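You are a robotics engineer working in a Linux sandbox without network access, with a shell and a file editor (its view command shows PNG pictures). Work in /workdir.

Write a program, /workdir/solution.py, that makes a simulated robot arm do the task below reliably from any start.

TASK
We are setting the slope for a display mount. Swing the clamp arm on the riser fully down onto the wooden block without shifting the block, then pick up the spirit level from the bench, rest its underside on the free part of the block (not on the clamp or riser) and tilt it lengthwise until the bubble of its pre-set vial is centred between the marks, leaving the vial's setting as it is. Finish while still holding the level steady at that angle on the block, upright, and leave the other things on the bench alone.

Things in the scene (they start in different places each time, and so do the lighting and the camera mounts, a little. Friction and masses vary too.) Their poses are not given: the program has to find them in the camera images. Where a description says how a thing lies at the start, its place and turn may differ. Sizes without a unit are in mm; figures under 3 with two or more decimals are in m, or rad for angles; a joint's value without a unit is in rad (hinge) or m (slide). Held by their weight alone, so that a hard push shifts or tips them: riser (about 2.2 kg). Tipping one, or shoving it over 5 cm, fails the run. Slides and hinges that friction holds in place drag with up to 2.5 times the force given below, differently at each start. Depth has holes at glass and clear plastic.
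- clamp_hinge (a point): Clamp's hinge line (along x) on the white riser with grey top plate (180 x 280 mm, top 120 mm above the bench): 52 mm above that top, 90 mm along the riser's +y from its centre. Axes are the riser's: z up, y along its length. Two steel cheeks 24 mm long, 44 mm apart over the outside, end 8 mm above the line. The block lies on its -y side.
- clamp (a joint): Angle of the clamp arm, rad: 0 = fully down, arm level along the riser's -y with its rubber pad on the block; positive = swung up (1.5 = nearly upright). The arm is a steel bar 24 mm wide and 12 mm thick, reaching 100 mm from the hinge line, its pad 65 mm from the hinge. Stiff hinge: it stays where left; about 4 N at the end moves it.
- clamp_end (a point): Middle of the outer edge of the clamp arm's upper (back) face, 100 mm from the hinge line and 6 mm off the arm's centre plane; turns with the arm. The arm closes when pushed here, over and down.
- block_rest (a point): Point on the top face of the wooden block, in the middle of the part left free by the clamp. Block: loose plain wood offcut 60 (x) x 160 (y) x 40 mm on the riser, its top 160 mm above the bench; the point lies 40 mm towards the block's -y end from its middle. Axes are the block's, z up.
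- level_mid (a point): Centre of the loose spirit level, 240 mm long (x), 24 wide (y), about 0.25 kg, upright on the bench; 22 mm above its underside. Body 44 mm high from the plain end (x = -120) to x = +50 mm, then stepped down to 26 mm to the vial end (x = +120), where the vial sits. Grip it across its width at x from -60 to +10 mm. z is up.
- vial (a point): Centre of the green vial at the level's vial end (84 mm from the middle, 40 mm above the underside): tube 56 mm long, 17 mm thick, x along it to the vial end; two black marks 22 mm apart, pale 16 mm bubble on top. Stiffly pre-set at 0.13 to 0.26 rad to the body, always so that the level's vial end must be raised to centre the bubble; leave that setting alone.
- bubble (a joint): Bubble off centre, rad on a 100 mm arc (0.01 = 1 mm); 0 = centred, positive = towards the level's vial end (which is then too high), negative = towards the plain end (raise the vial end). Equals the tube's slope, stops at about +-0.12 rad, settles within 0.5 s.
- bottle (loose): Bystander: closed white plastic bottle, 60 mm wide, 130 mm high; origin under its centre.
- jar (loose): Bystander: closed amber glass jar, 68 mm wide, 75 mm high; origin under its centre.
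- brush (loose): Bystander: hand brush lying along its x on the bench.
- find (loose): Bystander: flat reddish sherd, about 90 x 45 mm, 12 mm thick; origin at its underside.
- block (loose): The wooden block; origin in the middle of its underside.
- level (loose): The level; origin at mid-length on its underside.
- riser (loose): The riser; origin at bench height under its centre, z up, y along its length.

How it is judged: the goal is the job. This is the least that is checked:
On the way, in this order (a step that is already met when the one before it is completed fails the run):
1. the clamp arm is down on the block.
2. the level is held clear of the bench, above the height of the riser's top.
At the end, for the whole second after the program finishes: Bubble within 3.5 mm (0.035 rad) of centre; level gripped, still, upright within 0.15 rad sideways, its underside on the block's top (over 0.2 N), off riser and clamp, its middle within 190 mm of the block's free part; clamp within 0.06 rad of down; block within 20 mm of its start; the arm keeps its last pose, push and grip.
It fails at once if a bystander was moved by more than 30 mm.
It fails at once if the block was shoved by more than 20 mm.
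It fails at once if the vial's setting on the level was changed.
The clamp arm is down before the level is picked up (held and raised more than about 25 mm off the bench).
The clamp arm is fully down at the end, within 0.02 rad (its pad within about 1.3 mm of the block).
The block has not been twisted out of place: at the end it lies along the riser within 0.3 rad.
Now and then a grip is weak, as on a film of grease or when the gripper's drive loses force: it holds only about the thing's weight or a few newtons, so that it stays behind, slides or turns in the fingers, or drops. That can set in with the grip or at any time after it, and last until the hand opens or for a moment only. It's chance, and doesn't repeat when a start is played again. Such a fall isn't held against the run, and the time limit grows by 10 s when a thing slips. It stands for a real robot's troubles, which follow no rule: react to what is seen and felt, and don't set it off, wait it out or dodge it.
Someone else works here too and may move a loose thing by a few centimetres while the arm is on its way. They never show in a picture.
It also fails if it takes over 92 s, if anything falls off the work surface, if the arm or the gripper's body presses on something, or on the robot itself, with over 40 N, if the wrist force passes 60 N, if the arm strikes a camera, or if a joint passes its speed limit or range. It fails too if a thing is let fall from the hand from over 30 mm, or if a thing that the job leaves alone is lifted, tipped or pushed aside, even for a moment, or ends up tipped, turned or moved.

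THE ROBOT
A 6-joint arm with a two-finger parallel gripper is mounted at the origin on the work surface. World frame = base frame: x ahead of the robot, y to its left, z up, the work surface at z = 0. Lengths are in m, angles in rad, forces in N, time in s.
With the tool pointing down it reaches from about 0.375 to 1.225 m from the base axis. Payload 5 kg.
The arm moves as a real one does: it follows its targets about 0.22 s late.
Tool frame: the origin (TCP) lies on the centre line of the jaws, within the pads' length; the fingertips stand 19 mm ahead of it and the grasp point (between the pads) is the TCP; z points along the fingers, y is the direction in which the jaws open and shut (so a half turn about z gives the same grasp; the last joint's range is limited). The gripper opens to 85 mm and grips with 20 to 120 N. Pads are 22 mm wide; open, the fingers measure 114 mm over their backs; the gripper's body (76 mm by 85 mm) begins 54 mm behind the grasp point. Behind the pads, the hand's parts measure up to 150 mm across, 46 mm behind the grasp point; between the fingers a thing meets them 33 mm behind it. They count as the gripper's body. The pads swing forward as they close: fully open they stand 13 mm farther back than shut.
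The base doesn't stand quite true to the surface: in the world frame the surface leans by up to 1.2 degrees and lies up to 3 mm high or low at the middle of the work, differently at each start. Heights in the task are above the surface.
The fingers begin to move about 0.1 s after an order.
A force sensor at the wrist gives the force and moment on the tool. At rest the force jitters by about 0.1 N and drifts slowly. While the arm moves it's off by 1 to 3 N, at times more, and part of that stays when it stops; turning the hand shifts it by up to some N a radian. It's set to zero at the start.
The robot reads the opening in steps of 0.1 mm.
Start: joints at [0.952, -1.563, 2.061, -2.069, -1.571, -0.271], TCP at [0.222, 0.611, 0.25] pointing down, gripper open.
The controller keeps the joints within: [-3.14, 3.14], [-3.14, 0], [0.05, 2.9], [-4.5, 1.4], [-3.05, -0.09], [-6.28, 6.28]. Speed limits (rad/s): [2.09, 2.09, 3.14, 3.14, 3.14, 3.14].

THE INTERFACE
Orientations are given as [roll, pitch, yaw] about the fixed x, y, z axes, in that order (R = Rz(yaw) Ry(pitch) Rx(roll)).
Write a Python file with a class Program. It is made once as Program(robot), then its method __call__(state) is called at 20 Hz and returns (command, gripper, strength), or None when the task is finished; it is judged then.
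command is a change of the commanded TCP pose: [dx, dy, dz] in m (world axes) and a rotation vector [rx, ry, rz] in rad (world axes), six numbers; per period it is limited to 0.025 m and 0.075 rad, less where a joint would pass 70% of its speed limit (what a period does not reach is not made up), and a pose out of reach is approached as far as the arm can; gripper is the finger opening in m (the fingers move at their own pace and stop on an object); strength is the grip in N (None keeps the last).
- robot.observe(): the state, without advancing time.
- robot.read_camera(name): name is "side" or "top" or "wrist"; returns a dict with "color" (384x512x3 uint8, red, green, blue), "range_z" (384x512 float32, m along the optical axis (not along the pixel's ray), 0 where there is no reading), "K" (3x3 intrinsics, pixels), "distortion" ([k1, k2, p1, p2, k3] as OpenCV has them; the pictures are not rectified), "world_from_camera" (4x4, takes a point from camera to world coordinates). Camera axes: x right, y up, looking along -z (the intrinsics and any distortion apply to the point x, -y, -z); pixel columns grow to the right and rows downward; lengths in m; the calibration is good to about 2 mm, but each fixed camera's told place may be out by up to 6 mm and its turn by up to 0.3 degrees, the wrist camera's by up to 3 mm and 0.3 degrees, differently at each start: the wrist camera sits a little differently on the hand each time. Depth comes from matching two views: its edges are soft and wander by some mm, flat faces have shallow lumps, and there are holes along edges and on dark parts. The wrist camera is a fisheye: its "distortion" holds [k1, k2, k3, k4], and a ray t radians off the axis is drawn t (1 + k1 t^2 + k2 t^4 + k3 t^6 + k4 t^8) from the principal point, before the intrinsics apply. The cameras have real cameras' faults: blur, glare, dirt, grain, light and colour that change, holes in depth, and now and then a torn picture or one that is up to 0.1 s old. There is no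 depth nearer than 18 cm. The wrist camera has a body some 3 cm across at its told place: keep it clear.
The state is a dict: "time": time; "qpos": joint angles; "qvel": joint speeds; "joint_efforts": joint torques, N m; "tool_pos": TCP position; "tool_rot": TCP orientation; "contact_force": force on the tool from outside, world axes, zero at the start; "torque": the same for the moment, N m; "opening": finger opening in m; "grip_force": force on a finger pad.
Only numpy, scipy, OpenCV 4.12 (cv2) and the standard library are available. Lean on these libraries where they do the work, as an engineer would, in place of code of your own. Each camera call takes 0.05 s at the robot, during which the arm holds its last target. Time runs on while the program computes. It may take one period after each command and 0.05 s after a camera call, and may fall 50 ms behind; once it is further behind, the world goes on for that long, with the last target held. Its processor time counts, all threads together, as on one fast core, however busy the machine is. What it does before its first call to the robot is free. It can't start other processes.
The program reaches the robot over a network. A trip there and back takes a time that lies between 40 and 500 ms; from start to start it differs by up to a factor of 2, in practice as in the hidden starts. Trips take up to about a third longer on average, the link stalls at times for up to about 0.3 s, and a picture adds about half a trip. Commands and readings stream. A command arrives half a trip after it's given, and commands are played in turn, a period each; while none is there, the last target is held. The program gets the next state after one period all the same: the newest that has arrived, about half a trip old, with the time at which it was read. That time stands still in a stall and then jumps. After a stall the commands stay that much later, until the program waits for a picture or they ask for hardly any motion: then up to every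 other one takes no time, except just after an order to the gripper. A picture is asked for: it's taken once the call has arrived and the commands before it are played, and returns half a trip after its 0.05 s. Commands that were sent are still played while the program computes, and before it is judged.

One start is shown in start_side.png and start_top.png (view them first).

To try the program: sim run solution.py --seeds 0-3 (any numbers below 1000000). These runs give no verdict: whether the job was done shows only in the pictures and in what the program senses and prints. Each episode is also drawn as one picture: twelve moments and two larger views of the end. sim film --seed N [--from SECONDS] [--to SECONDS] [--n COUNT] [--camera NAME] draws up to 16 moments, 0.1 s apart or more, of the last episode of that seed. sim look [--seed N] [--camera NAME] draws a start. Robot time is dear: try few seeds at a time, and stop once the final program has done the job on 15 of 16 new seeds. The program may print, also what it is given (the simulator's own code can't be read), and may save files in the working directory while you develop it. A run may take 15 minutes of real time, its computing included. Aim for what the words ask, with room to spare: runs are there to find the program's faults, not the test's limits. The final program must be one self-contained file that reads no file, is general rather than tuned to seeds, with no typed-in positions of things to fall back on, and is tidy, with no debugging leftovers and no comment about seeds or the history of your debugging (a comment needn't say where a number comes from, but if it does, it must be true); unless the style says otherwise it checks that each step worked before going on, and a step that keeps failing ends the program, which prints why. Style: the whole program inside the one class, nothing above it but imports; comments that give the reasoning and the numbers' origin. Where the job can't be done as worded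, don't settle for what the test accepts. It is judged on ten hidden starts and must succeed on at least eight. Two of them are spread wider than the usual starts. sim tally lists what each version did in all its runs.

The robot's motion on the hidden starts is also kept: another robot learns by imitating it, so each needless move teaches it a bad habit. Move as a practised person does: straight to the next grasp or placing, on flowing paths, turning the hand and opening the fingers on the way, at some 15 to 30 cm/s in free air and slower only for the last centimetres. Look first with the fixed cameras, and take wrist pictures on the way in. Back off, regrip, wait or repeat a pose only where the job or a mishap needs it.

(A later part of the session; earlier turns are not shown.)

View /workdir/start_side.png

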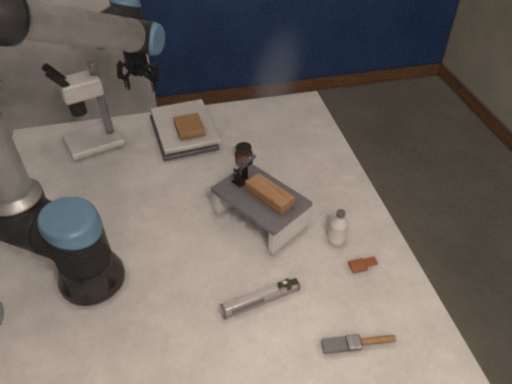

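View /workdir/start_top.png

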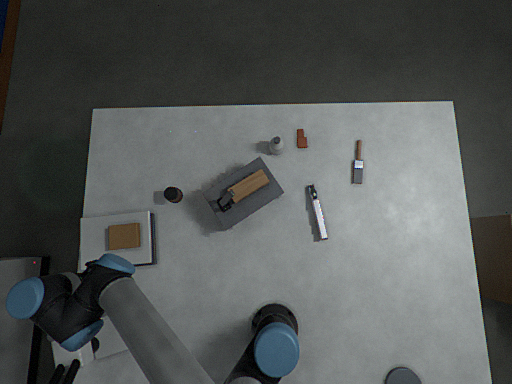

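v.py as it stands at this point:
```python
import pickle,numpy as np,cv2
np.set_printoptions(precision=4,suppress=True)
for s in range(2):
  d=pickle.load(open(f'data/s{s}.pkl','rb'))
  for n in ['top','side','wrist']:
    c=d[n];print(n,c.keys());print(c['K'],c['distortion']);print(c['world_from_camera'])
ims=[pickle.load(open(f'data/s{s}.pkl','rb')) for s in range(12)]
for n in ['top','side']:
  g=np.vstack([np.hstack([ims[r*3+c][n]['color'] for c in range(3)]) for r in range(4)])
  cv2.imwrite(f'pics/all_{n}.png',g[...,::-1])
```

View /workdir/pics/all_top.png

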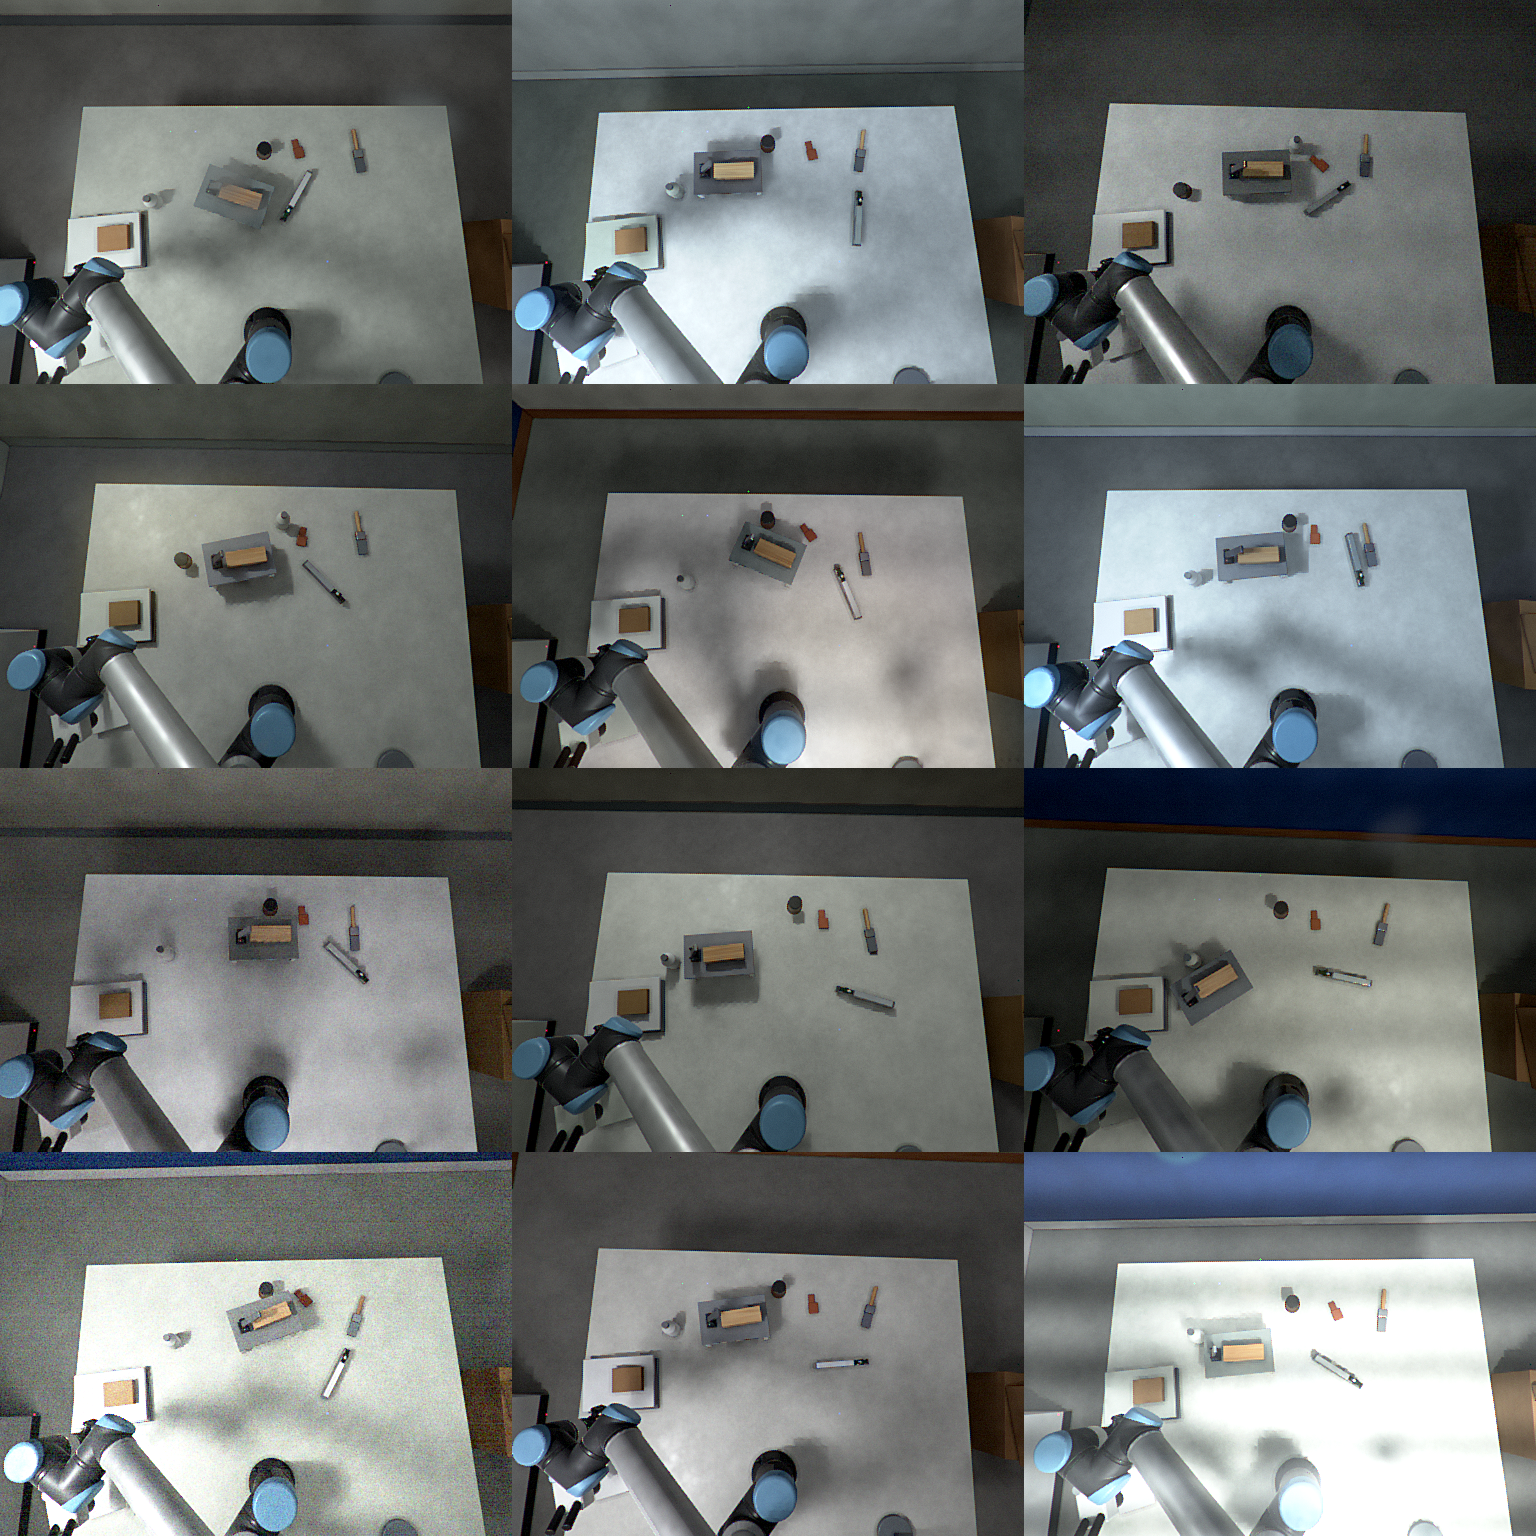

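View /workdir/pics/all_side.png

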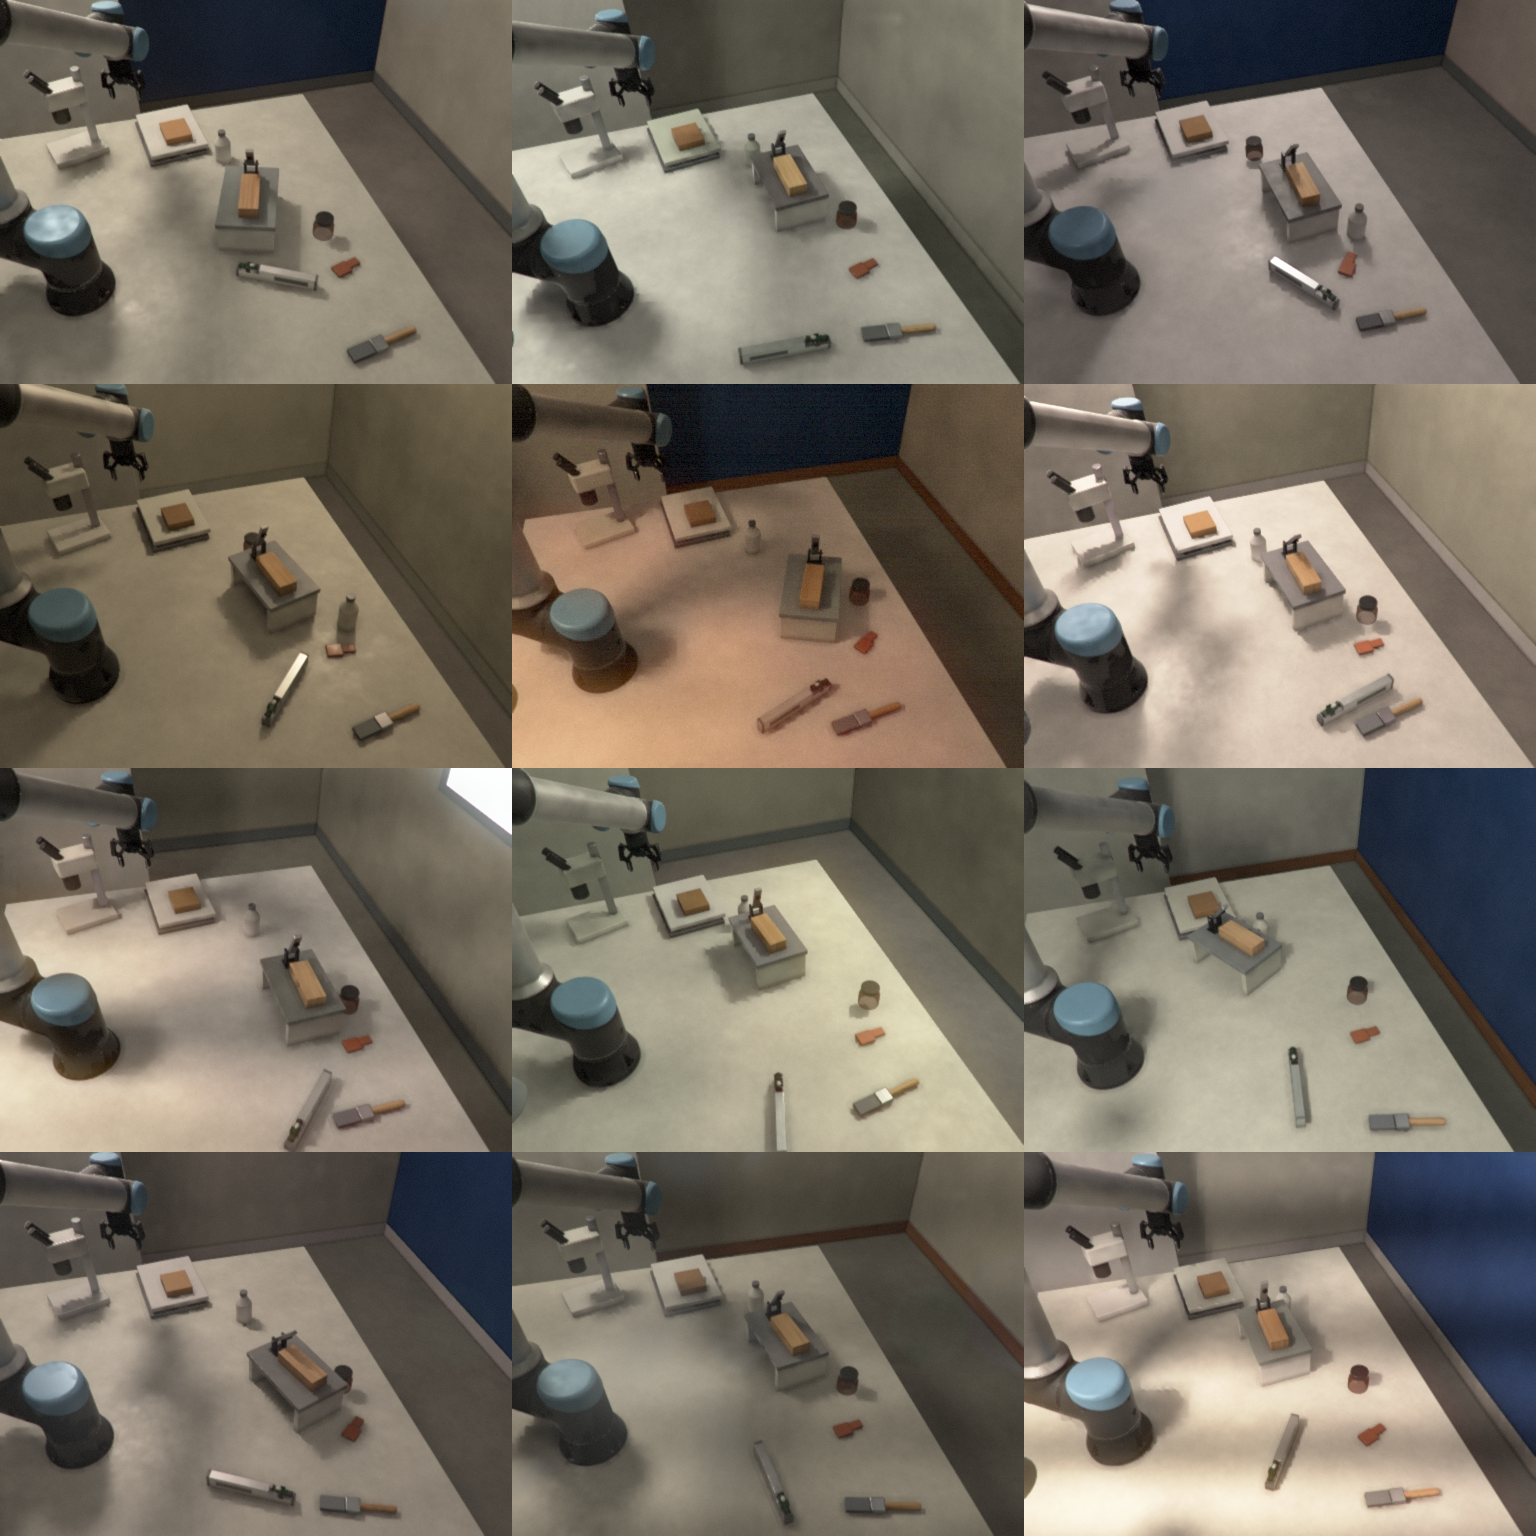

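```bash
cd /workdir; cat > lib.py <<'E'
import pickle,numpy as np,cv2
np.set_printoptions(precision=4,suppress=True,linewidth=160)
def load(s): return pickle.load(open(f'/workdir/data/s{s}.pkl','rb'))
def rays(c):
    u,v=np.meshgrid(np.arange(512.),np.arange(384.))
    K=c['K'];D=np.array(c['distortion'])
    if len(D)==4:
        x=(u-K[0,2])/K[0,0];y=(v-K[1,2])/K[1,1];r=np.hypot(x,y)
        t=np.linspace(0,2.0,2000);rd=t*(1+D[0]*t**2+D[1]*t**4+D[2]*t**6+D[3]*t**8)
        th=np.interp(r,rd,t);s=np.tan(np.minimum(th,1.5))/np.maximum(r,1e-9)
        x=x*s;y=y*s
    else:
        p=cv2.undistortPoints(np.stack([u,v],-1).reshape(-1,1,2),K,D).reshape(384,512,2);x=p[...,0];y=p[...,1]
    return np.stack([x,-y,-np.ones_like(x)],-1)
def cloud(c):
    T=c['world_from_camera'];P=rays(c)*c['range_z'][...,None]
    return P@T[:3,:3].T+T[:3,3], c['range_z']>0
def hm(h,ok,lo,hi):
    im=cv2.applyColorMap(np.clip((h-lo)/(hi-lo)*255,0,255).astype(np.uint8),cv2.COLORMAP_TURBO);im[~ok]=0;return im
E
cat > v.py <<'E'
from lib import *
rows=[]
for s in [0,4,9]:
    d=load(s);r=[]
    for n,sl in [('top',np.s_[90:250,150:390]),('side',np.s_[120:380:,150:430])]:
        P,ok=cloud(d[n])
        m=ok&(P[...,0]>.3)&(P[...,0]<.9)&(abs(P[...,1])<.5)&(abs(P[...,2])<.03)
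        A=np.c_[P[m][:,:2]-[.6,0],np.ones(m.sum())];z=P[m][:,2];w=np.ones(len(z),bool)
        for i in range(4):
            co=np.linalg.lstsq(A[w],z[w],rcond=None)[0];e=z-A@co;w=abs(e)<2.5*e[w].std()
        print(s,n,co,e[w].std())
        h=P[...,2]-(P[...,0]-.6)*co[0]-P[...,1]*co[1]-co[2]
        im=hm(h,ok,-.02,.27)[sl];r.append(cv2.resize(im,(int(im.shape[1]*560/im.shape[0]),560),interpolation=cv2.INTER_NEAREST))
    rows.append(np.hstack(r))
cv2.imwrite('pics/v.png',np.vstack(rows))
d=load(0);c=d['wrist'];print(c['range_z'].max(),(c['range_z']>0).mean())
P,ok=cloud(c);cv2.imwrite('pics/w.png',np.hstack([c['color'][...,::-1],hm(P[...,2],ok,-.02,.27)]))
from scipy.spatial.transform import Rotation as R
st=d['state'];Rt=R.from_euler('xyz',st['tool_rot']).as_matrix();T=c['world_from_camera']
print(Rt.T@T[:3,:3],Rt.T@(T[:3,3]-st['tool_pos']))
E
python3 v.py
```

View /workdir/pics/v.png

View /workdir/pics/w.png

```text
0 top [0.0001 0.0122 0.0062] 0.0033076696560443825
0 side [-0.0018  0.0145  0.0004] 0.0038679512225144918
4 top [-0.0125 -0.0032 -0.0083] 0.0034362514639609183
4 side [-0.0139 -0.0013  0.0015] 0.004020214957252395
9 top [-0.0136 -0.0081 -0.0038] 0.003415961755731864
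9 side [-0.0156 -0.0021 -0.0056] 0.004004448597106293
1.0399411 0.19102986653645834
[[ 0.001   0.9599  0.2805]
 [ 1.     -0.0009 -0.0007]
 [-0.0005  0.2805 -0.9599]] [ 0.0727 -0.0108 -0.1234]
```

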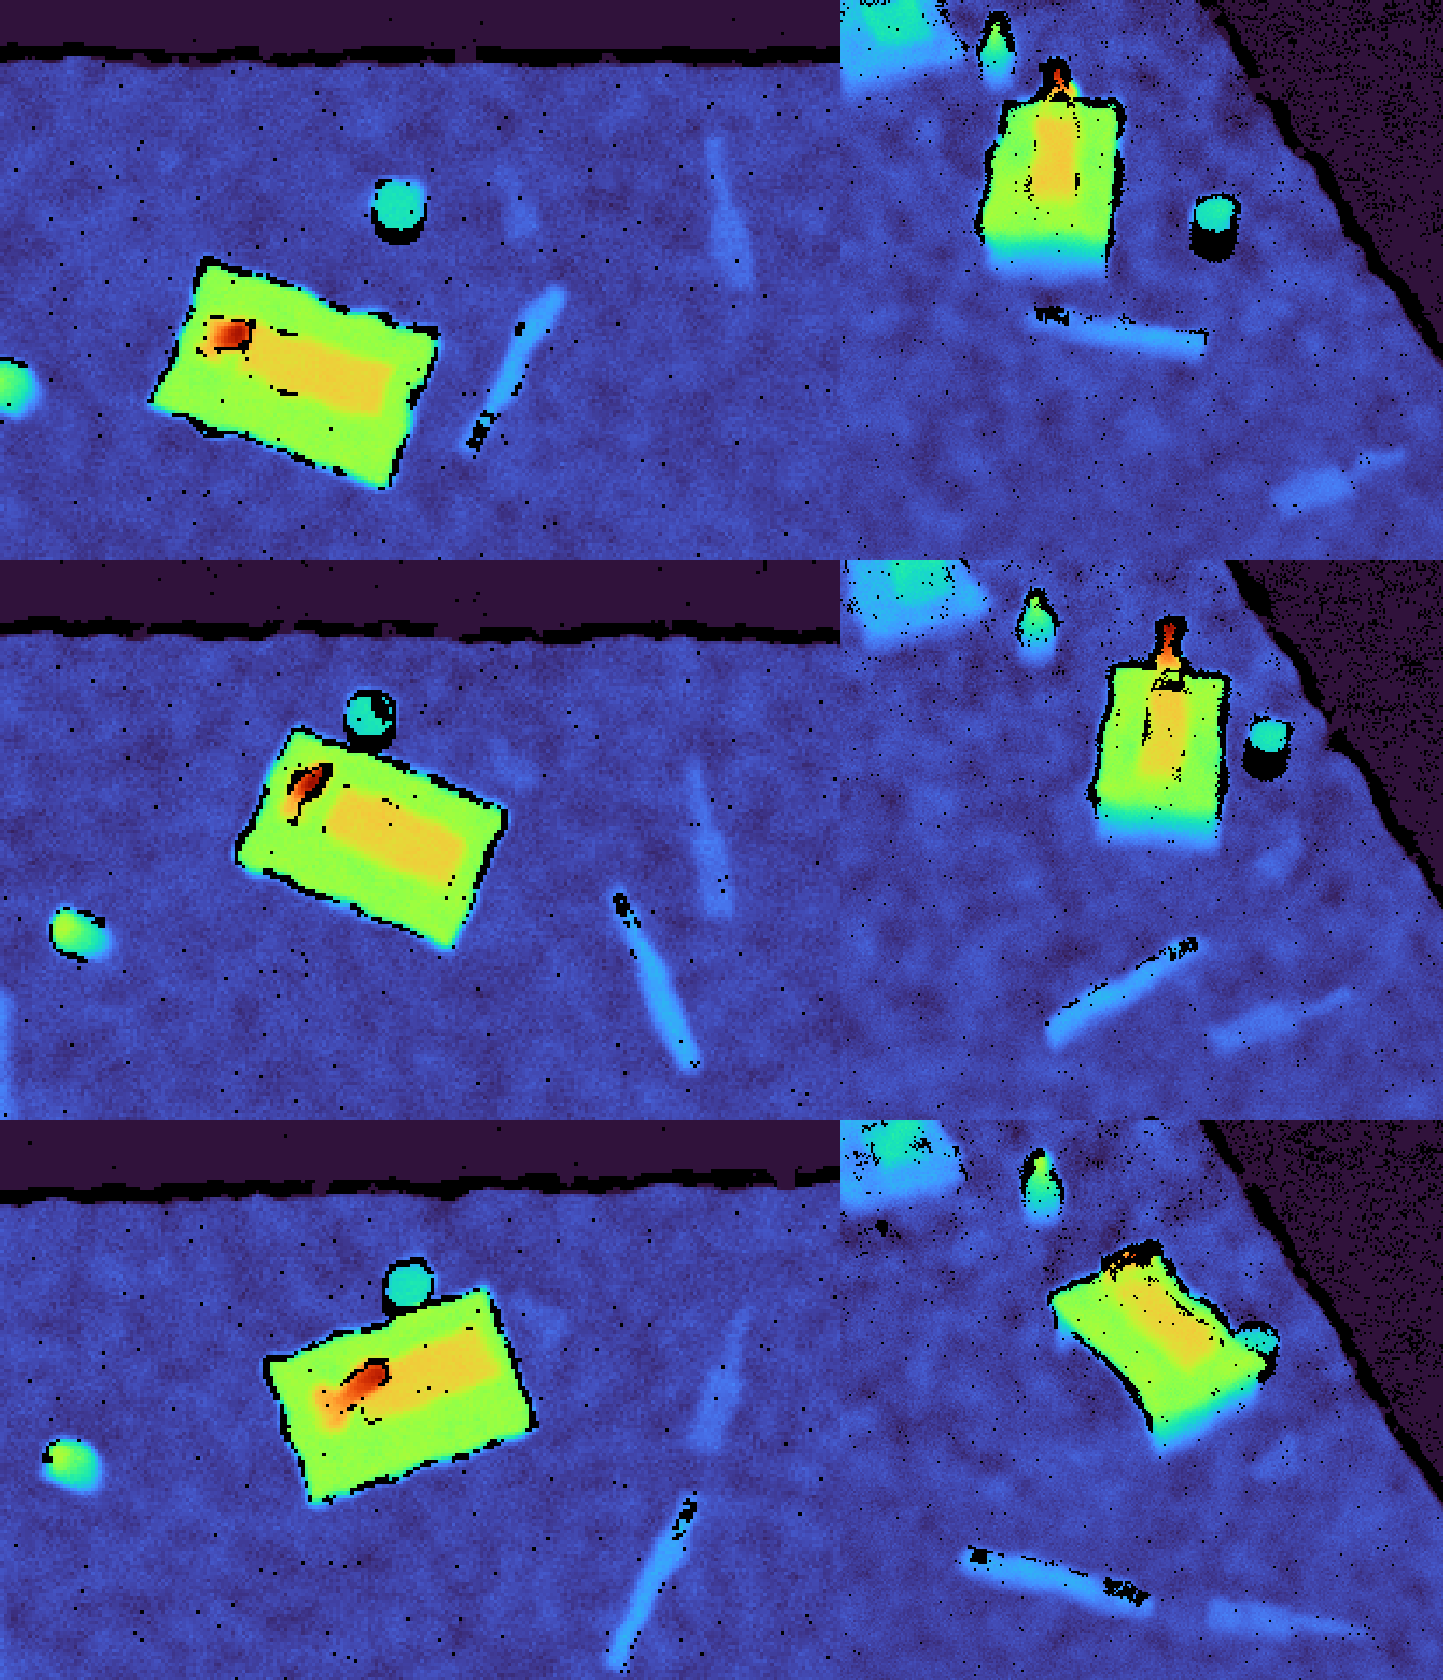

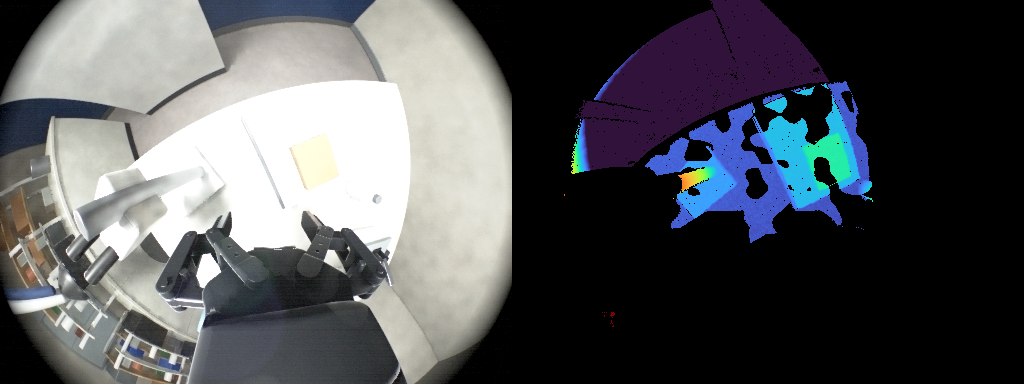

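```bash
cd /workdir; cat > v.py <<'E'
from lib import *
from scipy import ndimage, optimize
from scipy.special import expit
def flat(c):
    P,ok=cloud(c);col=c['color'][ok];P=P[ok]
    k=(P[:,0]>.25)&(P[:,0]<1.0)&(abs(P[:,1])<.7)&(P[:,2]>-.05)&(P[:,2]<.32);P=P[k]
    m=abs(P[:,2])<.03
    A=np.c_[P[:,:2]-[.6,0],np.ones(len(P))];w=m
    for i in range(4):
        co=np.linalg.lstsq(A[w],P[w,2],rcond=None)[0];e=P[:,2]-A@co;w=abs(e)<2.5*e[w].std()
    return np.c_[P[:,:2],e],co
def box(q,hx,hy,s): return expit((hx-abs(q[:,0]))/s)*expit((hy-abs(q[:,1]))/s)
def loc(P,p):
    c,s=np.cos(p[2]),np.sin(p[2]);return (P[:,:2]-p[:2])@np.array([[c,-s],[s,c]])
tiles=[]
for s in range(12):
    d=load(s);p=None;t=np.full((300,400,3),255,np.uint8)
    for n in ['top','top2','side']:
        P,co=flat(d[n])
        if p is None:
            m=(abs(P[:,2]-.14)<.035);g=np.zeros((200,360),np.uint8);ij=((P[m,:2]-[.25,-.7])/.004).astype(int);g[ij[:,0],ij[:,1]]=1
            g=cv2.morphologyEx(g,cv2.MORPH_CLOSE,np.ones((5,5)));g=cv2.morphologyEx(g,cv2.MORPH_OPEN,cv2.getStructuringElement(2,(19,19)))
            l,k=ndimage.label(g);b=np.argmax(np.bincount(l.ravel())[1:])+1;q=np.argwhere(l==b)*.004+[.252,-.698]
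            v=np.linalg.eigh(np.cov(q.T))[1][:,1];v*=np.sign(v[1]);p=np.r_[q.mean(0),np.arctan2(-v[0],v[1])]
        q=loc(P,p);k=(abs(q[:,0])<.12)&(abs(q[:,1])<.17);Q=P[k]
        r=optimize.least_squares(lambda p:np.minimum(Q[:,2],.12)-.12*box(loc(Q,p),.09,.14,.003),p,loss='soft_l1',f_scale=.01);p=r.x
        q=loc(P,p);k=(abs(q[:,0])<.07)&(q[:,1]>-.125)&(q[:,1]<.07)&(P[:,2]<.17)&(P[:,2]>.1);Q=np.c_[q,P[:,2]][k]
        b=optimize.least_squares(lambda p:Q[:,2]-.12-.04*box(loc(Q,p),.03,.08,.003),[0,-.02,0],loss='soft_l1',f_scale=.004).x
        k=(abs(q[:,0])<.03)&(abs(q[:,1]-.06)<.08)&(P[:,2]>.19);Q=np.c_[q,P[:,2]][k]
        a=np.arctan2(Q[:,2]-.172,.09-Q[:,1]);rr=np.hypot(Q[:,2]-.172,.09-Q[:,1])
        print(s,n,p,b,co,'clamp',k.sum(),np.percentile(a[rr>.05],[10,50,90]) if (rr>.05).any() else None,np.median(Q[:,0]).round(4))
        k=(abs(q[:,0])<.025)&(abs(q[:,1])<.16)&(P[:,2]>.1)
        for y,z in zip(q[k,1],P[k,2]): cv2.circle(t,(int(200+y*1200),int(300-(z-.09)*1200)),1,(255,0,0) if n=='side' else (0,0,255),-1)
    cv2.circle(t,(int(200+.09*1200),int(300-(.172-.09)*1200)),120,(0,0,0),1)
    tiles.append(t)
cv2.imwrite('pics/v.png',np.vstack([np.hstack(tiles[i*4:i*4+4]) for i in range(3)]))
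E
python3 v.py
```

View /workdir/pics/v.png

```text
0 top [ 0.5435  0.1286 -0.3483] [ 0.0026 -0.0236  0.0197] [-0.0005  0.0121  0.0061] clamp 58 [0.9201 1.1058 1.1592] -0.0019
0 top2 [ 0.5447  0.1295 -0.3473] [ 0.0024 -0.0228  0.0535] [-0.001   0.0126  0.0059] clamp 67 [0.8028 1.0728 1.1263] -0.0025
0 side [ 0.5367  0.1384 -0.3533] [ 0.0059 -0.0338  0.0513] [-0.004   0.0143  0.0001] clamp 26 [0.8497 0.9203 0.9639] 0.0063
1 top [0.6487 0.226  0.0216] [-0.0072 -0.0307 -0.0209] [-0.0191  0.0038 -0.0024] clamp 52 [0.8222 1.0646 1.1199] -0.0074
1 top2 [0.6496 0.2265 0.0162] [-0.0073 -0.0316 -0.0328] [-0.0186  0.0038 -0.0023] clamp 65 [0.9258 1.0981 1.1468] -0.0067
1 side [0.6537 0.2116 0.0392] [-0.0057 -0.0303 -0.0384] [-0.0195 -0.0021  0.0053] clamp 54 [0.8692 0.9654 1.1009] -0.0087
2 top [0.6475 0.1439 0.0663] [-0.0043 -0.0285 -0.0351] [0.0056 0.0146 0.0044] clamp 77 [0.6417 0.919  1.0287] -0.0056
2 top2 [0.6479 0.1452 0.0662] [-0.0048 -0.0296 -0.067 ] [0.0064 0.0142 0.0045] clamp 85 [0.5979 0.9086 1.0215] -0.0076
2 side [0.6514 0.1593 0.0493] [-0.0118 -0.0399  0.0259] [ 0.0081  0.0167 -0.0031] clamp 37 [0.6593 0.7612 0.8401] -0.0114
3 top [0.6124 0.1449 0.2106] [-0.0135 -0.033  -0.0462] [ 0.0177  0.0026 -0.0044] clamp 56 [1.0171 1.1984 1.2583] -0.0118
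3 top2 [0.6117 0.1431 0.1974] [-0.0122 -0.0306 -0.0344] [ 0.0175  0.0024 -0.0045] clamp 62 [1.1832 1.2619 1.3174] -0.0125
3 side [0.6141 0.1493 0.1959] [-0.0166 -0.0353  0.0494] [ 0.019   0.0006 -0.0043] clamp 72 [1.0139 1.0827 1.248 ] -0.0141
4 top [ 0.6659  0.0642 -0.3739] [-0.0053 -0.0298 -0.0523] [-0.0139 -0.0036 -0.0085] clamp 36 [1.2303 1.292  1.3603] -0.0073
4 top2 [ 0.6663  0.0664 -0.3923] [-0.005  -0.032  -0.0609] [-0.0141 -0.0038 -0.0084] clamp 43 [1.1507 1.263  1.3514] -0.01
4 side [ 0.6579  0.0774 -0.3699] [ 0.005  -0.0365 -0.0367] [-0.0151 -0.0004  0.0016] clamp 67 [1.1458 1.2421 1.3883] 0.0005
5 top [0.64   0.1641 0.0926] [-0.0142 -0.0315 -0.0304] [-0.0025  0.0173 -0.0049] clamp 73 [0.4897 0.7939 0.8526] -0.0097
5 top2 [0.6395 0.164  0.0943] [-0.0148 -0.031  -0.0668] [-0.0015  0.0173 -0.0049] clamp 74 [0.5272 0.7988 0.8722] -0.0111
5 side [0.6421 0.1751 0.0827] [-0.016  -0.036  -0.0065] [ 0.0004  0.0201 -0.0047] clamp 35 [0.6582 0.7225 0.7753] -0.0119
6 top [0.6597 0.0133 0.053 ] [ 0.0047 -0.0277 -0.0217] [-0.0136 -0.0016  0.0001] clamp 50 [1.0886 1.1804 1.2765] -0.0052
6 top2 [0.6593 0.0135 0.0554] [ 0.0025 -0.0279 -0.0233] [-0.014  -0.0011  0.0001] clamp 57 [0.9212 1.1519 1.2271] -0.0035
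6 side [0.669  0.0283 0.0433] [ 0.0026 -0.037  -0.0598] [-0.0127  0.0021  0.0022] clamp 49 [0.9083 0.9608 1.065 ] -0.012
7 top [0.575  0.2698 0.0979] [-0.0111 -0.0272  0.0197] [0.0122 0.015  0.0012] clamp 28 [1.0561 1.164  1.2214] -0.0035
7 top2 [0.5734 0.2703 0.1006] [-0.0084 -0.0271  0.0278] [0.0118 0.0151 0.0011] clamp 32 [0.9901 1.1481 1.2054] -0.0073
7 side [0.573  0.2792 0.0991] [-0.0089 -0.0295  0.0463] [0.0083 0.0151 0.0033] clamp 76 [0.9153 1.0217 1.1759] -0.0122
8 top [0.4424 0.3087 0.5861] [ 0.004  -0.0363 -0.0057] [-0.0076 -0.0016  0.0031] clamp 77 [0.7508 0.8653 0.8992] -0.0024
8 top2 [0.4419 0.3092 0.5779] [ 0.0049 -0.0346  0.0022] [-0.0077 -0.0016  0.0032] clamp 65 [0.7505 0.86   0.8933] -0.0031
8 side [0.4414 0.3118 0.5837] [ 0.0002 -0.0387  0.0215] [-0.0081 -0.0033 -0.0031] clamp 11 [0.6125 0.6727 0.7157] -0.0018
9 top [0.6722 0.0168 0.3029] [ 0.     -0.0296  0.0402] [-0.0131 -0.0076 -0.0038] clamp 87 [0.7179 0.8798 0.941 ] -0.0061
9 top2 [0.6722 0.0176 0.3042] [ 0.0008 -0.028   0.0337] [-0.013  -0.0076 -0.0038] clamp 81 [0.6711 0.8478 0.9017] -0.0061
9 side [0.6608 0.0306 0.2973] [-0.0032 -0.0239  0.034 ] [-0.0153 -0.0022 -0.0059] clamp 4 [0.7817 0.7956 0.8094] -0.0097
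10 top [0.6417 0.1841 0.1404] [-0.0025 -0.0367  0.0267] [-0.0159  0.0119 -0.0126] clamp 78 [0.8334 1.0502 1.1048] -0.0056
10 top2 [0.6415 0.1854 0.1289] [-0.0049 -0.0378  0.0731] [-0.0153  0.0114 -0.0126] clamp 68 [0.931  1.0483 1.0968] -0.0027
10 side [0.6394 0.1997 0.1969] [-0.0099 -0.0397  0.03  ] [-0.017   0.0139  0.0002] clamp 20 [0.8816 0.9331 1.0339] -0.0077
11 top [0.5191 0.2382 0.0826] [-0.0073 -0.0279 -0.0725] [ 0.0041 -0.0073 -0.0092] clamp 33 [1.2061 1.309  1.4147] -0.0048
11 top2 [0.5196 0.2394 0.0938] [-0.0082 -0.0272 -0.0862] [ 0.003  -0.0072 -0.0092] clamp 34 [1.1916 1.2797 1.3378] -0.0053
11 side [0.5303 0.2498 0.0896] [-0.0177 -0.0334 -0.0253] [ 0.0054 -0.0044  0.0003] clamp 55 [1.0281 1.1944 1.3886] -0.014
```

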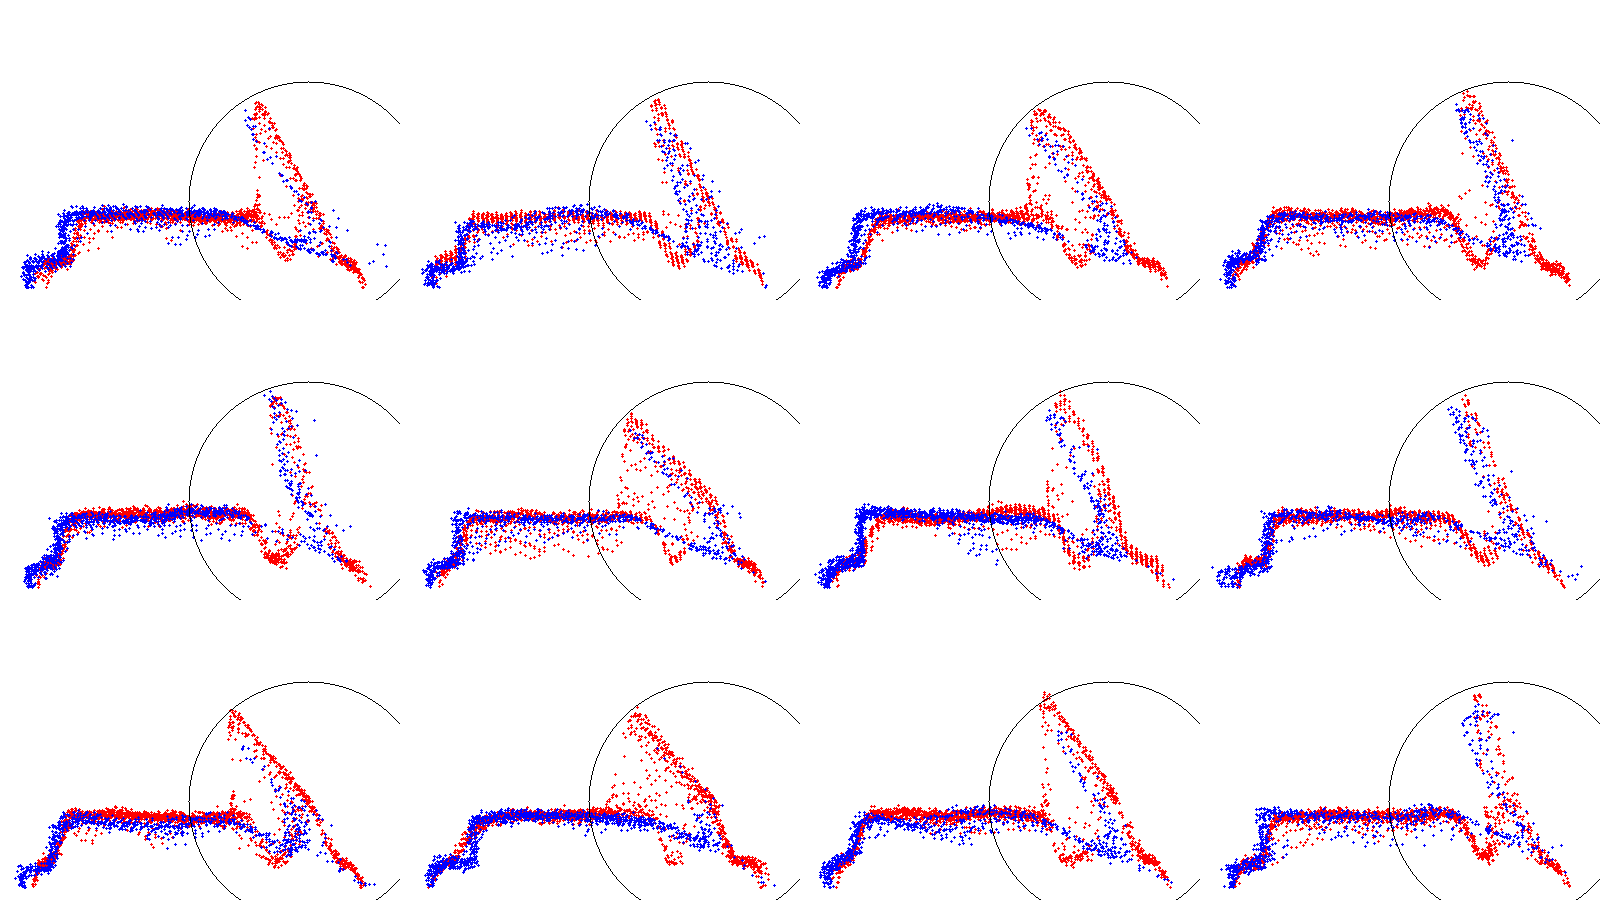

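```bash
cd /workdir; cat > ex1.py <<'E'
import numpy as np, cv2
from scipy import ndimage, optimize
from scipy.interpolate import BSpline
from scipy.special import expit
from scipy.spatial.transform import Rotation

class Program:
    DT=.05
    def __init__(self, robot):
        self.robot=robot; self.rays={}; self.gap=.085; self.grip=40
        self.Rb=Rotation.identity(); self.ob=np.zeros(3)
        self.job=self.run(); self.state=None
    def __call__(self, state):
        if self.state is None:
            self.sent=(np.array(state['tool_pos']),Rotation.from_euler('xyz',state['tool_rot']))
        self.state=state
        pose=next(self.job,None)
        if pose is None: return None
        self.pose=pose=np.array(pose,float)
        p=self.Rb.apply(pose[:3])+self.ob; r=self.Rb*Rotation.from_euler('xyz',[np.pi+pose[5],-pose[4],pose[3]])
        cmd=np.r_[p-self.sent[0],(r*self.sent[1].inv()).as_rotvec()]
        self.sent=(p,r)
        return cmd,self.gap,self.grip
    def here(self):
        return self.Rb.inv().apply(self.state['tool_pos']-self.ob)
    def force(self): return self.Rb.inv().apply(self.state['contact_force'])
    def path(self,pts,speed=.28,end=0.,acc=.7):
        pts=np.array([self.pose]+[np.r_[p,np.zeros(6-len(p))] for p in pts]);n=len(pts);k=min(2,n-1)
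        c=BSpline(np.r_[[0]*k,np.linspace(0,1,n-k+1),[1]*k],pts,k)(np.linspace(0,1,200))
        d=np.diff(c,axis=0);ds=np.maximum(np.linalg.norm(d[:,:3],axis=1),np.linalg.norm(d[:,3:],axis=1)*speed/1.3)+1e-9
        s=np.r_[0,np.cumsum(ds)]
        v=np.minimum(speed,np.sqrt(2*acc*np.minimum(s,s[-1]-s+end**2/2/acc)))
        t=np.r_[0,np.cumsum(2*ds/(v[1:]+v[:-1]))];m=int(np.ceil(t[-1]/self.DT))
        return np.array([np.interp(np.arange(1,m+1)*t[-1]/m,t,c[:,i]) for i in range(6)]).T
    def wait(self,t):
        for _ in range(int(round(t/self.DT))): yield self.pose
    def cloud(self,name):
        c=self.robot.read_camera(name)
        if name not in self.rays:
            u,v=np.meshgrid(np.arange(512.),np.arange(384.));uv=np.stack([u,v],-1).reshape(-1,1,2)
            p=cv2.undistortPoints(uv,c['K'],np.array(c['distortion'])).reshape(384,512,2)
            self.rays[name]=np.dstack([p[...,0],-p[...,1],-np.ones((384,512))])
        T=c['world_from_camera'];ok=c['range_z']>0
        P=(self.rays[name][ok]*c['range_z'][ok,None])@T[:3,:3].T+T[:3,3];col=c['color'][ok]
        k=(P[:,0]>.25)&(P[:,0]<1.0)&(abs(P[:,1])<.7)&(P[:,2]>-.05)&(P[:,2]<.32);P=P[k]
        A=np.c_[P[:,:2]-[.6,0],np.ones(len(P))];w=abs(P[:,2])<.03
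        for i in range(4):
            co=np.linalg.lstsq(A[w][::7],P[w,2][::7],rcond=None)[0];e=P[:,2]-A@co;w=abs(e)<2.5*e[w].std()
        return np.c_[P[:,:2],e],co,c
    @staticmethod
    def box(q,hx,hy,s): return expit((hx-abs(q[:,0]))/s)*expit((hy-abs(q[:,1]))/s)
    @staticmethod
    def loc(P,p):
        c,s=np.cos(p[2]),np.sin(p[2]);return (P[:,:2]-p[:2])@np.array([[c,-s],[s,c]])
    @staticmethod
    def at(p,x,y,z):
        c,s=np.cos(p[2]),np.sin(p[2]);return np.array([p[0]+c*x-s*y,p[1]+s*x+c*y,z])
    def run(self):
        loc,box,at=self.loc,self.box,self.at
        P,co,c=self.cloud('top');_,co2,_=self.cloud('side')
        m=(abs(P[:,2]-.14)<.035);g=np.zeros((200,360),np.uint8);ij=((P[m,:2]-[.25,-.7])/.004).astype(int);g[ij[:,0],ij[:,1]]=1
        g=cv2.morphologyEx(g,cv2.MORPH_CLOSE,np.ones((5,5)));g=cv2.morphologyEx(g,cv2.MORPH_OPEN,cv2.getStructuringElement(2,(19,19)))
        l,k=ndimage.label(g);b=np.argmax(np.bincount(l.ravel())[1:])+1;q=np.argwhere(l==b)*.004+[.252,-.698]
        v=np.linalg.eigh(np.cov(q.T))[1][:,1];v*=np.sign(v[1]);R=np.r_[q.mean(0),np.arctan2(-v[0],v[1])]
        q=loc(P,R);k=(abs(q[:,0])<.03)&(abs(q[:,1]-.06)<.08)&(P[:,2]>.2);a0=np.percentile(np.arctan2(P[k,2]-.172,.09-q[k,1]),60)
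        m=(abs(P[:,2]-.04)<.016)&~((abs(q[:,0])<.11)&(abs(q[:,1])<.16))&(P[:,1]<.2)
        g=np.zeros((200,360),np.uint8);ij=((P[m,:2]-[.25,-.7])/.004).astype(int);g[ij[:,0],ij[:,1]]=1
        g=cv2.morphologyEx(g,cv2.MORPH_CLOSE,np.ones((3,3)));l,k=ndimage.label(g);b=np.argmax(np.bincount(l.ravel())[1:])+1;q=np.argwhere(l==b)*.004+[.252,-.698]
        v=np.linalg.eigh(np.cov(q.T))[1][:,1];best=None
        for sg in (1,-1):
            L=np.r_[q.mean(0)+sg*v*.02,np.arctan2(sg*v[1],sg*v[0])];u=loc(P,L);Q=P[(abs(u[:,0])<.15)&(abs(u[:,1])<.03)]
            def res(p):
                u=loc(Q,p);return Q[:,2]-.026*box(u,.12,.013,.003)-.018*box(u+[.035,0],.085,.013,.003)
            r=optimize.least_squares(res,L,loss='soft_l1',f_scale=.005);print(r.cost,r.x)
            if best is None or r.cost<best.cost: best=r
        L=best.x;print('riser',R,'a0',a0,'level',L,co,co2)
        sl=(co+co2)/2;self.Rb=Rotation.from_rotvec([sl[1],-sl[0],0]);self.ob=np.array([.6,0,0])-self.Rb.apply([.6,0,0])
        e=(self.Rb.inv()*self.sent[1]).as_euler('xyz');self.pose=np.r_[self.Rb.inv().apply(self.sent[0]-self.ob),e[2],-e[1],e[0]%(2*np.pi)-np.pi]
        def tip(a,r=.086,off=0.):
            y=.09-r*np.cos(a)+(.006+off)*np.sin(a);z=.172+r*np.sin(a)+(.006+off)*np.cos(a)
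            return np.r_[at(R,0,y+.007,z+.019),R[2]]
        self.gap=0
        pre=tip(a0+.15,off=.02);view=pre+np.r_[at([0,0,R[2]],-.03,.07,.05),0]
        yield from self.path([np.r_[(self.pose[:2]+view[:2])/2,.36,.6*R[2]+.4*self.pose[3]],view])
        cam=lambda n='wrist':self.robot.read_camera(n)
        cam();yield from self.wait(.6);cam()
        yield from self.path([pre],.15);cam()
        for p in self.path([tip(a) for a in np.linspace(a0+.15,.15,8)],.08):
            yield p
        cam();yield from self.wait(.5);cam()
        for i in range(100):
            yield self.pose-[0,0,.0004,0,0,0]
            if self.force()[2]>20: break
        print('pressed',self.here(),self.pose,self.force())
        yield self.pose+[0,0,.002,0,0,0]
        yield from self.wait(.6);cam();cam('side');print('pressed',self.here(),self.pose,self.force())
        yaw=R[2]+(L[2]-R[2]+np.pi)%(2*np.pi)-np.pi
        up=self.pose[:4]+[0,0,.09,0];v1=np.r_[at(L,0,0,.2),yaw]
        for i,p in enumerate(self.path([up,v1+[0,0,.08,0],v1])):
            if i==10:self.gap=.085
            yield p
        cam();yield from self.wait(.6);cam();cam('top');cam('side')
        yield from self.path([np.r_[at(L,0,0,.12),yaw]]);cam();yield from self.wait(.5);cam()
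        yield from self.path([np.r_[at(L,0,0,.026),yaw]],.12);yield from self.wait(.4);cam()
        self.gap=0;self.grip=80;yield from self.wait(1.2);cam();print('grip',self.state)
        yield from self.path([np.r_[at(L,0,0,.06),yaw]],.12);yield from self.wait(.6);cam();print('lift',self.state)
        d=(yaw-R[2]+np.pi/2+np.pi)%(2*np.pi)-np.pi;fy=yaw-d+np.clip(d,-1.6,1.6)
        rest=at(R,0,-.067,.16)
        def hold(t,dz=0):
            return np.r_[rest+at([0,0,fy],.12*np.cos(t)-.026*np.sin(t),0,.12*np.sin(t)+.026*np.cos(t)+dz),fy,t]
        yield from self.path([np.r_[at(L,0,0,.27),yaw,0],hold(.1,.07),hold(.1,.012)]);yield from self.wait(.6);cam()
        f0=self.force()[2]
        for i in range(100):
            yield self.pose-[0,0,.0004,0,0,0]
            if self.force()[2]>f0+3: break
        yield from self.wait(1.5);dz=self.pose[2]-hold(.1)[2];print('dz',dz);cam()
        for t in np.arange(.12,.33,.03):
            yield from self.path([hold(t,dz)]);yield from self.wait(.6);cam()
        cam('side');cam('top')
E
cat > wrap.txt <<'E'

import pickle as _pk, time as _tm, traceback as _tb
_Base=Program
class _R:
    def __init__(s,r,log): s.r=r;s.log=log
    def observe(s): return s.r.observe()
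    def read_camera(s,n):
        c=s.r.read_camera(n);st=s.r.observe();s.log['pics'].append((n,dict(c),st));return c
class Program(_Base):
    def __init__(s,robot):
        s._log={'pics':[],'steps':[]};_Base.__init__(s,_R(robot,s._log))
    def __call__(s,st):
        try: out=_Base.__call__(s,st)
        except Exception: print(_tb.format_exc());out=None
        if out is None:
            s._log['attrs']={k:v for k,v in s.__dict__.items() if isinstance(v,(np.ndarray,float,int,Rotation))}
            _pk.dump(s._log,open('/workdir/data/run_%d.pkl'%_tm.time_ns(),'wb'))
        else: s._log['steps'].append((st,np.array(s.pose),np.array(s.sent[0]),out))
        return out
E
cat > go.sh <<'E'
#!/bin/bash
# go.sh program tag seeds...
p=$1;t=$2;shift;shift
for s in "$@"; do (sed "s#run_%d.pkl'%_tm.time_ns()#${t}_$s.pkl'#" wrap.txt | cat $p - > dev_$s.py; sim run dev_$s.py --seeds $s-$s > data/${t}_$s.txt 2>&1; rm dev_$s.py; cat data/${t}_$s.txt) ; done
E
chmod +x go.sh; time ./go.sh ex1.py a 0
```

```text
seed 0: ran (38.3 s, 0.26 s of it while the program computed)
  peaks (forces smoothed over 0.04 s; joint_speed as a share of its limit): {'wrist_N': 40.46, 'joint_speed': 0.48}
  printed:
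    0.011717154646572255 [ 0.55664312 -0.12745229  2.61517771]
    0.01410481528895462 [ 0.56446537 -0.13173105 -0.51440556]
    riser [ 0.52734336  0.11363717 -0.07788644] a0 1.3434105208728253 level [ 0.55664312 -0.12745229  2.61517771] [-0.00044845  0.01233173  0.00611063] [-0.00497843  0.01252735 -0.00043179]
    pressed [0.52884694 0.12633106 0.18020721] [ 0.52834415  0.12646049  0.17698431 -0.07788644  0.          0.        ] [-5.13038353 -8.29723321 22.7646067 ]
    pressed [0.5295653  0.12632387 0.18026732] [ 0.52834415  0.12646049  0.17898431 -0.07788644  0.          0.        ] [ 7.58593839 -7.61117427 13.50571674]
    grip {'time': 20.7167, 'qpos': array([-0.53975003, -1.36728191,  2.3813176 , -2.57634262, -1.56152309,
           -3.15490378]), 'qvel': array([-0.00011793, -0.00130574, -0.00078232,  0.0009506 ,  0.00136156,
            0.00015005]), 'joint_efforts': array([-5.56653821e-01, -4.53359875e+01, -2.61565417e+01, -3.88600516e+00,
           -2.57865320e-02, -1.95223102e-02]), 'tool_pos': array([ 0.55680152, -0.12780953,  0.02463915]), 'tool_rot': array([ 3.13220724, -0.00836521,  2.61515365]), 'contact_force': array([-7.15093508, -4.33821308,  0.93593896]), 'torque': array([-0.21771683,  0.13742622,  0.00849253]), 'grip_force': 20.701961517333984, 'opening': 0.023815999999999997}
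    lift {'time': 22.0083, 'qpos': array([-0.54031874, -1.43248142,  2.36283138, -2.49206523, -1.56155677,
           -3.15550675]), 'qvel': array([-0.00086709, -0.0036388 , -0.00114027,  0.00210311, -0.00090789,
            0.00057981]), 'joint_efforts': array([-6.26248490e-01, -4.35454877e+01, -3.07954558e+01, -4.40610974e+00,
            8.65613432e-04, -6.85061256e-03]), 'tool_pos': array([ 0.55666017, -0.12809567,  0.05828429]), 'tool_rot': array([ 3.13222764, -0.00895163,  2.61518797]), 'contact_force': array([-7.44933214, -3.87757047, -2.21691522]), 'torque': array([-0.15852681,  0.23145857, -0.02578231]), 'grip_force': 78.64265441894531, 'opening': 0.023191999999999997}
    dz -0.004000000000000448
seed 0 drawn, picture: /workdir/pics/film_13_0.png
1 run

real	0m56.572s
user	0m0.038s
sys	0m0.018s
```

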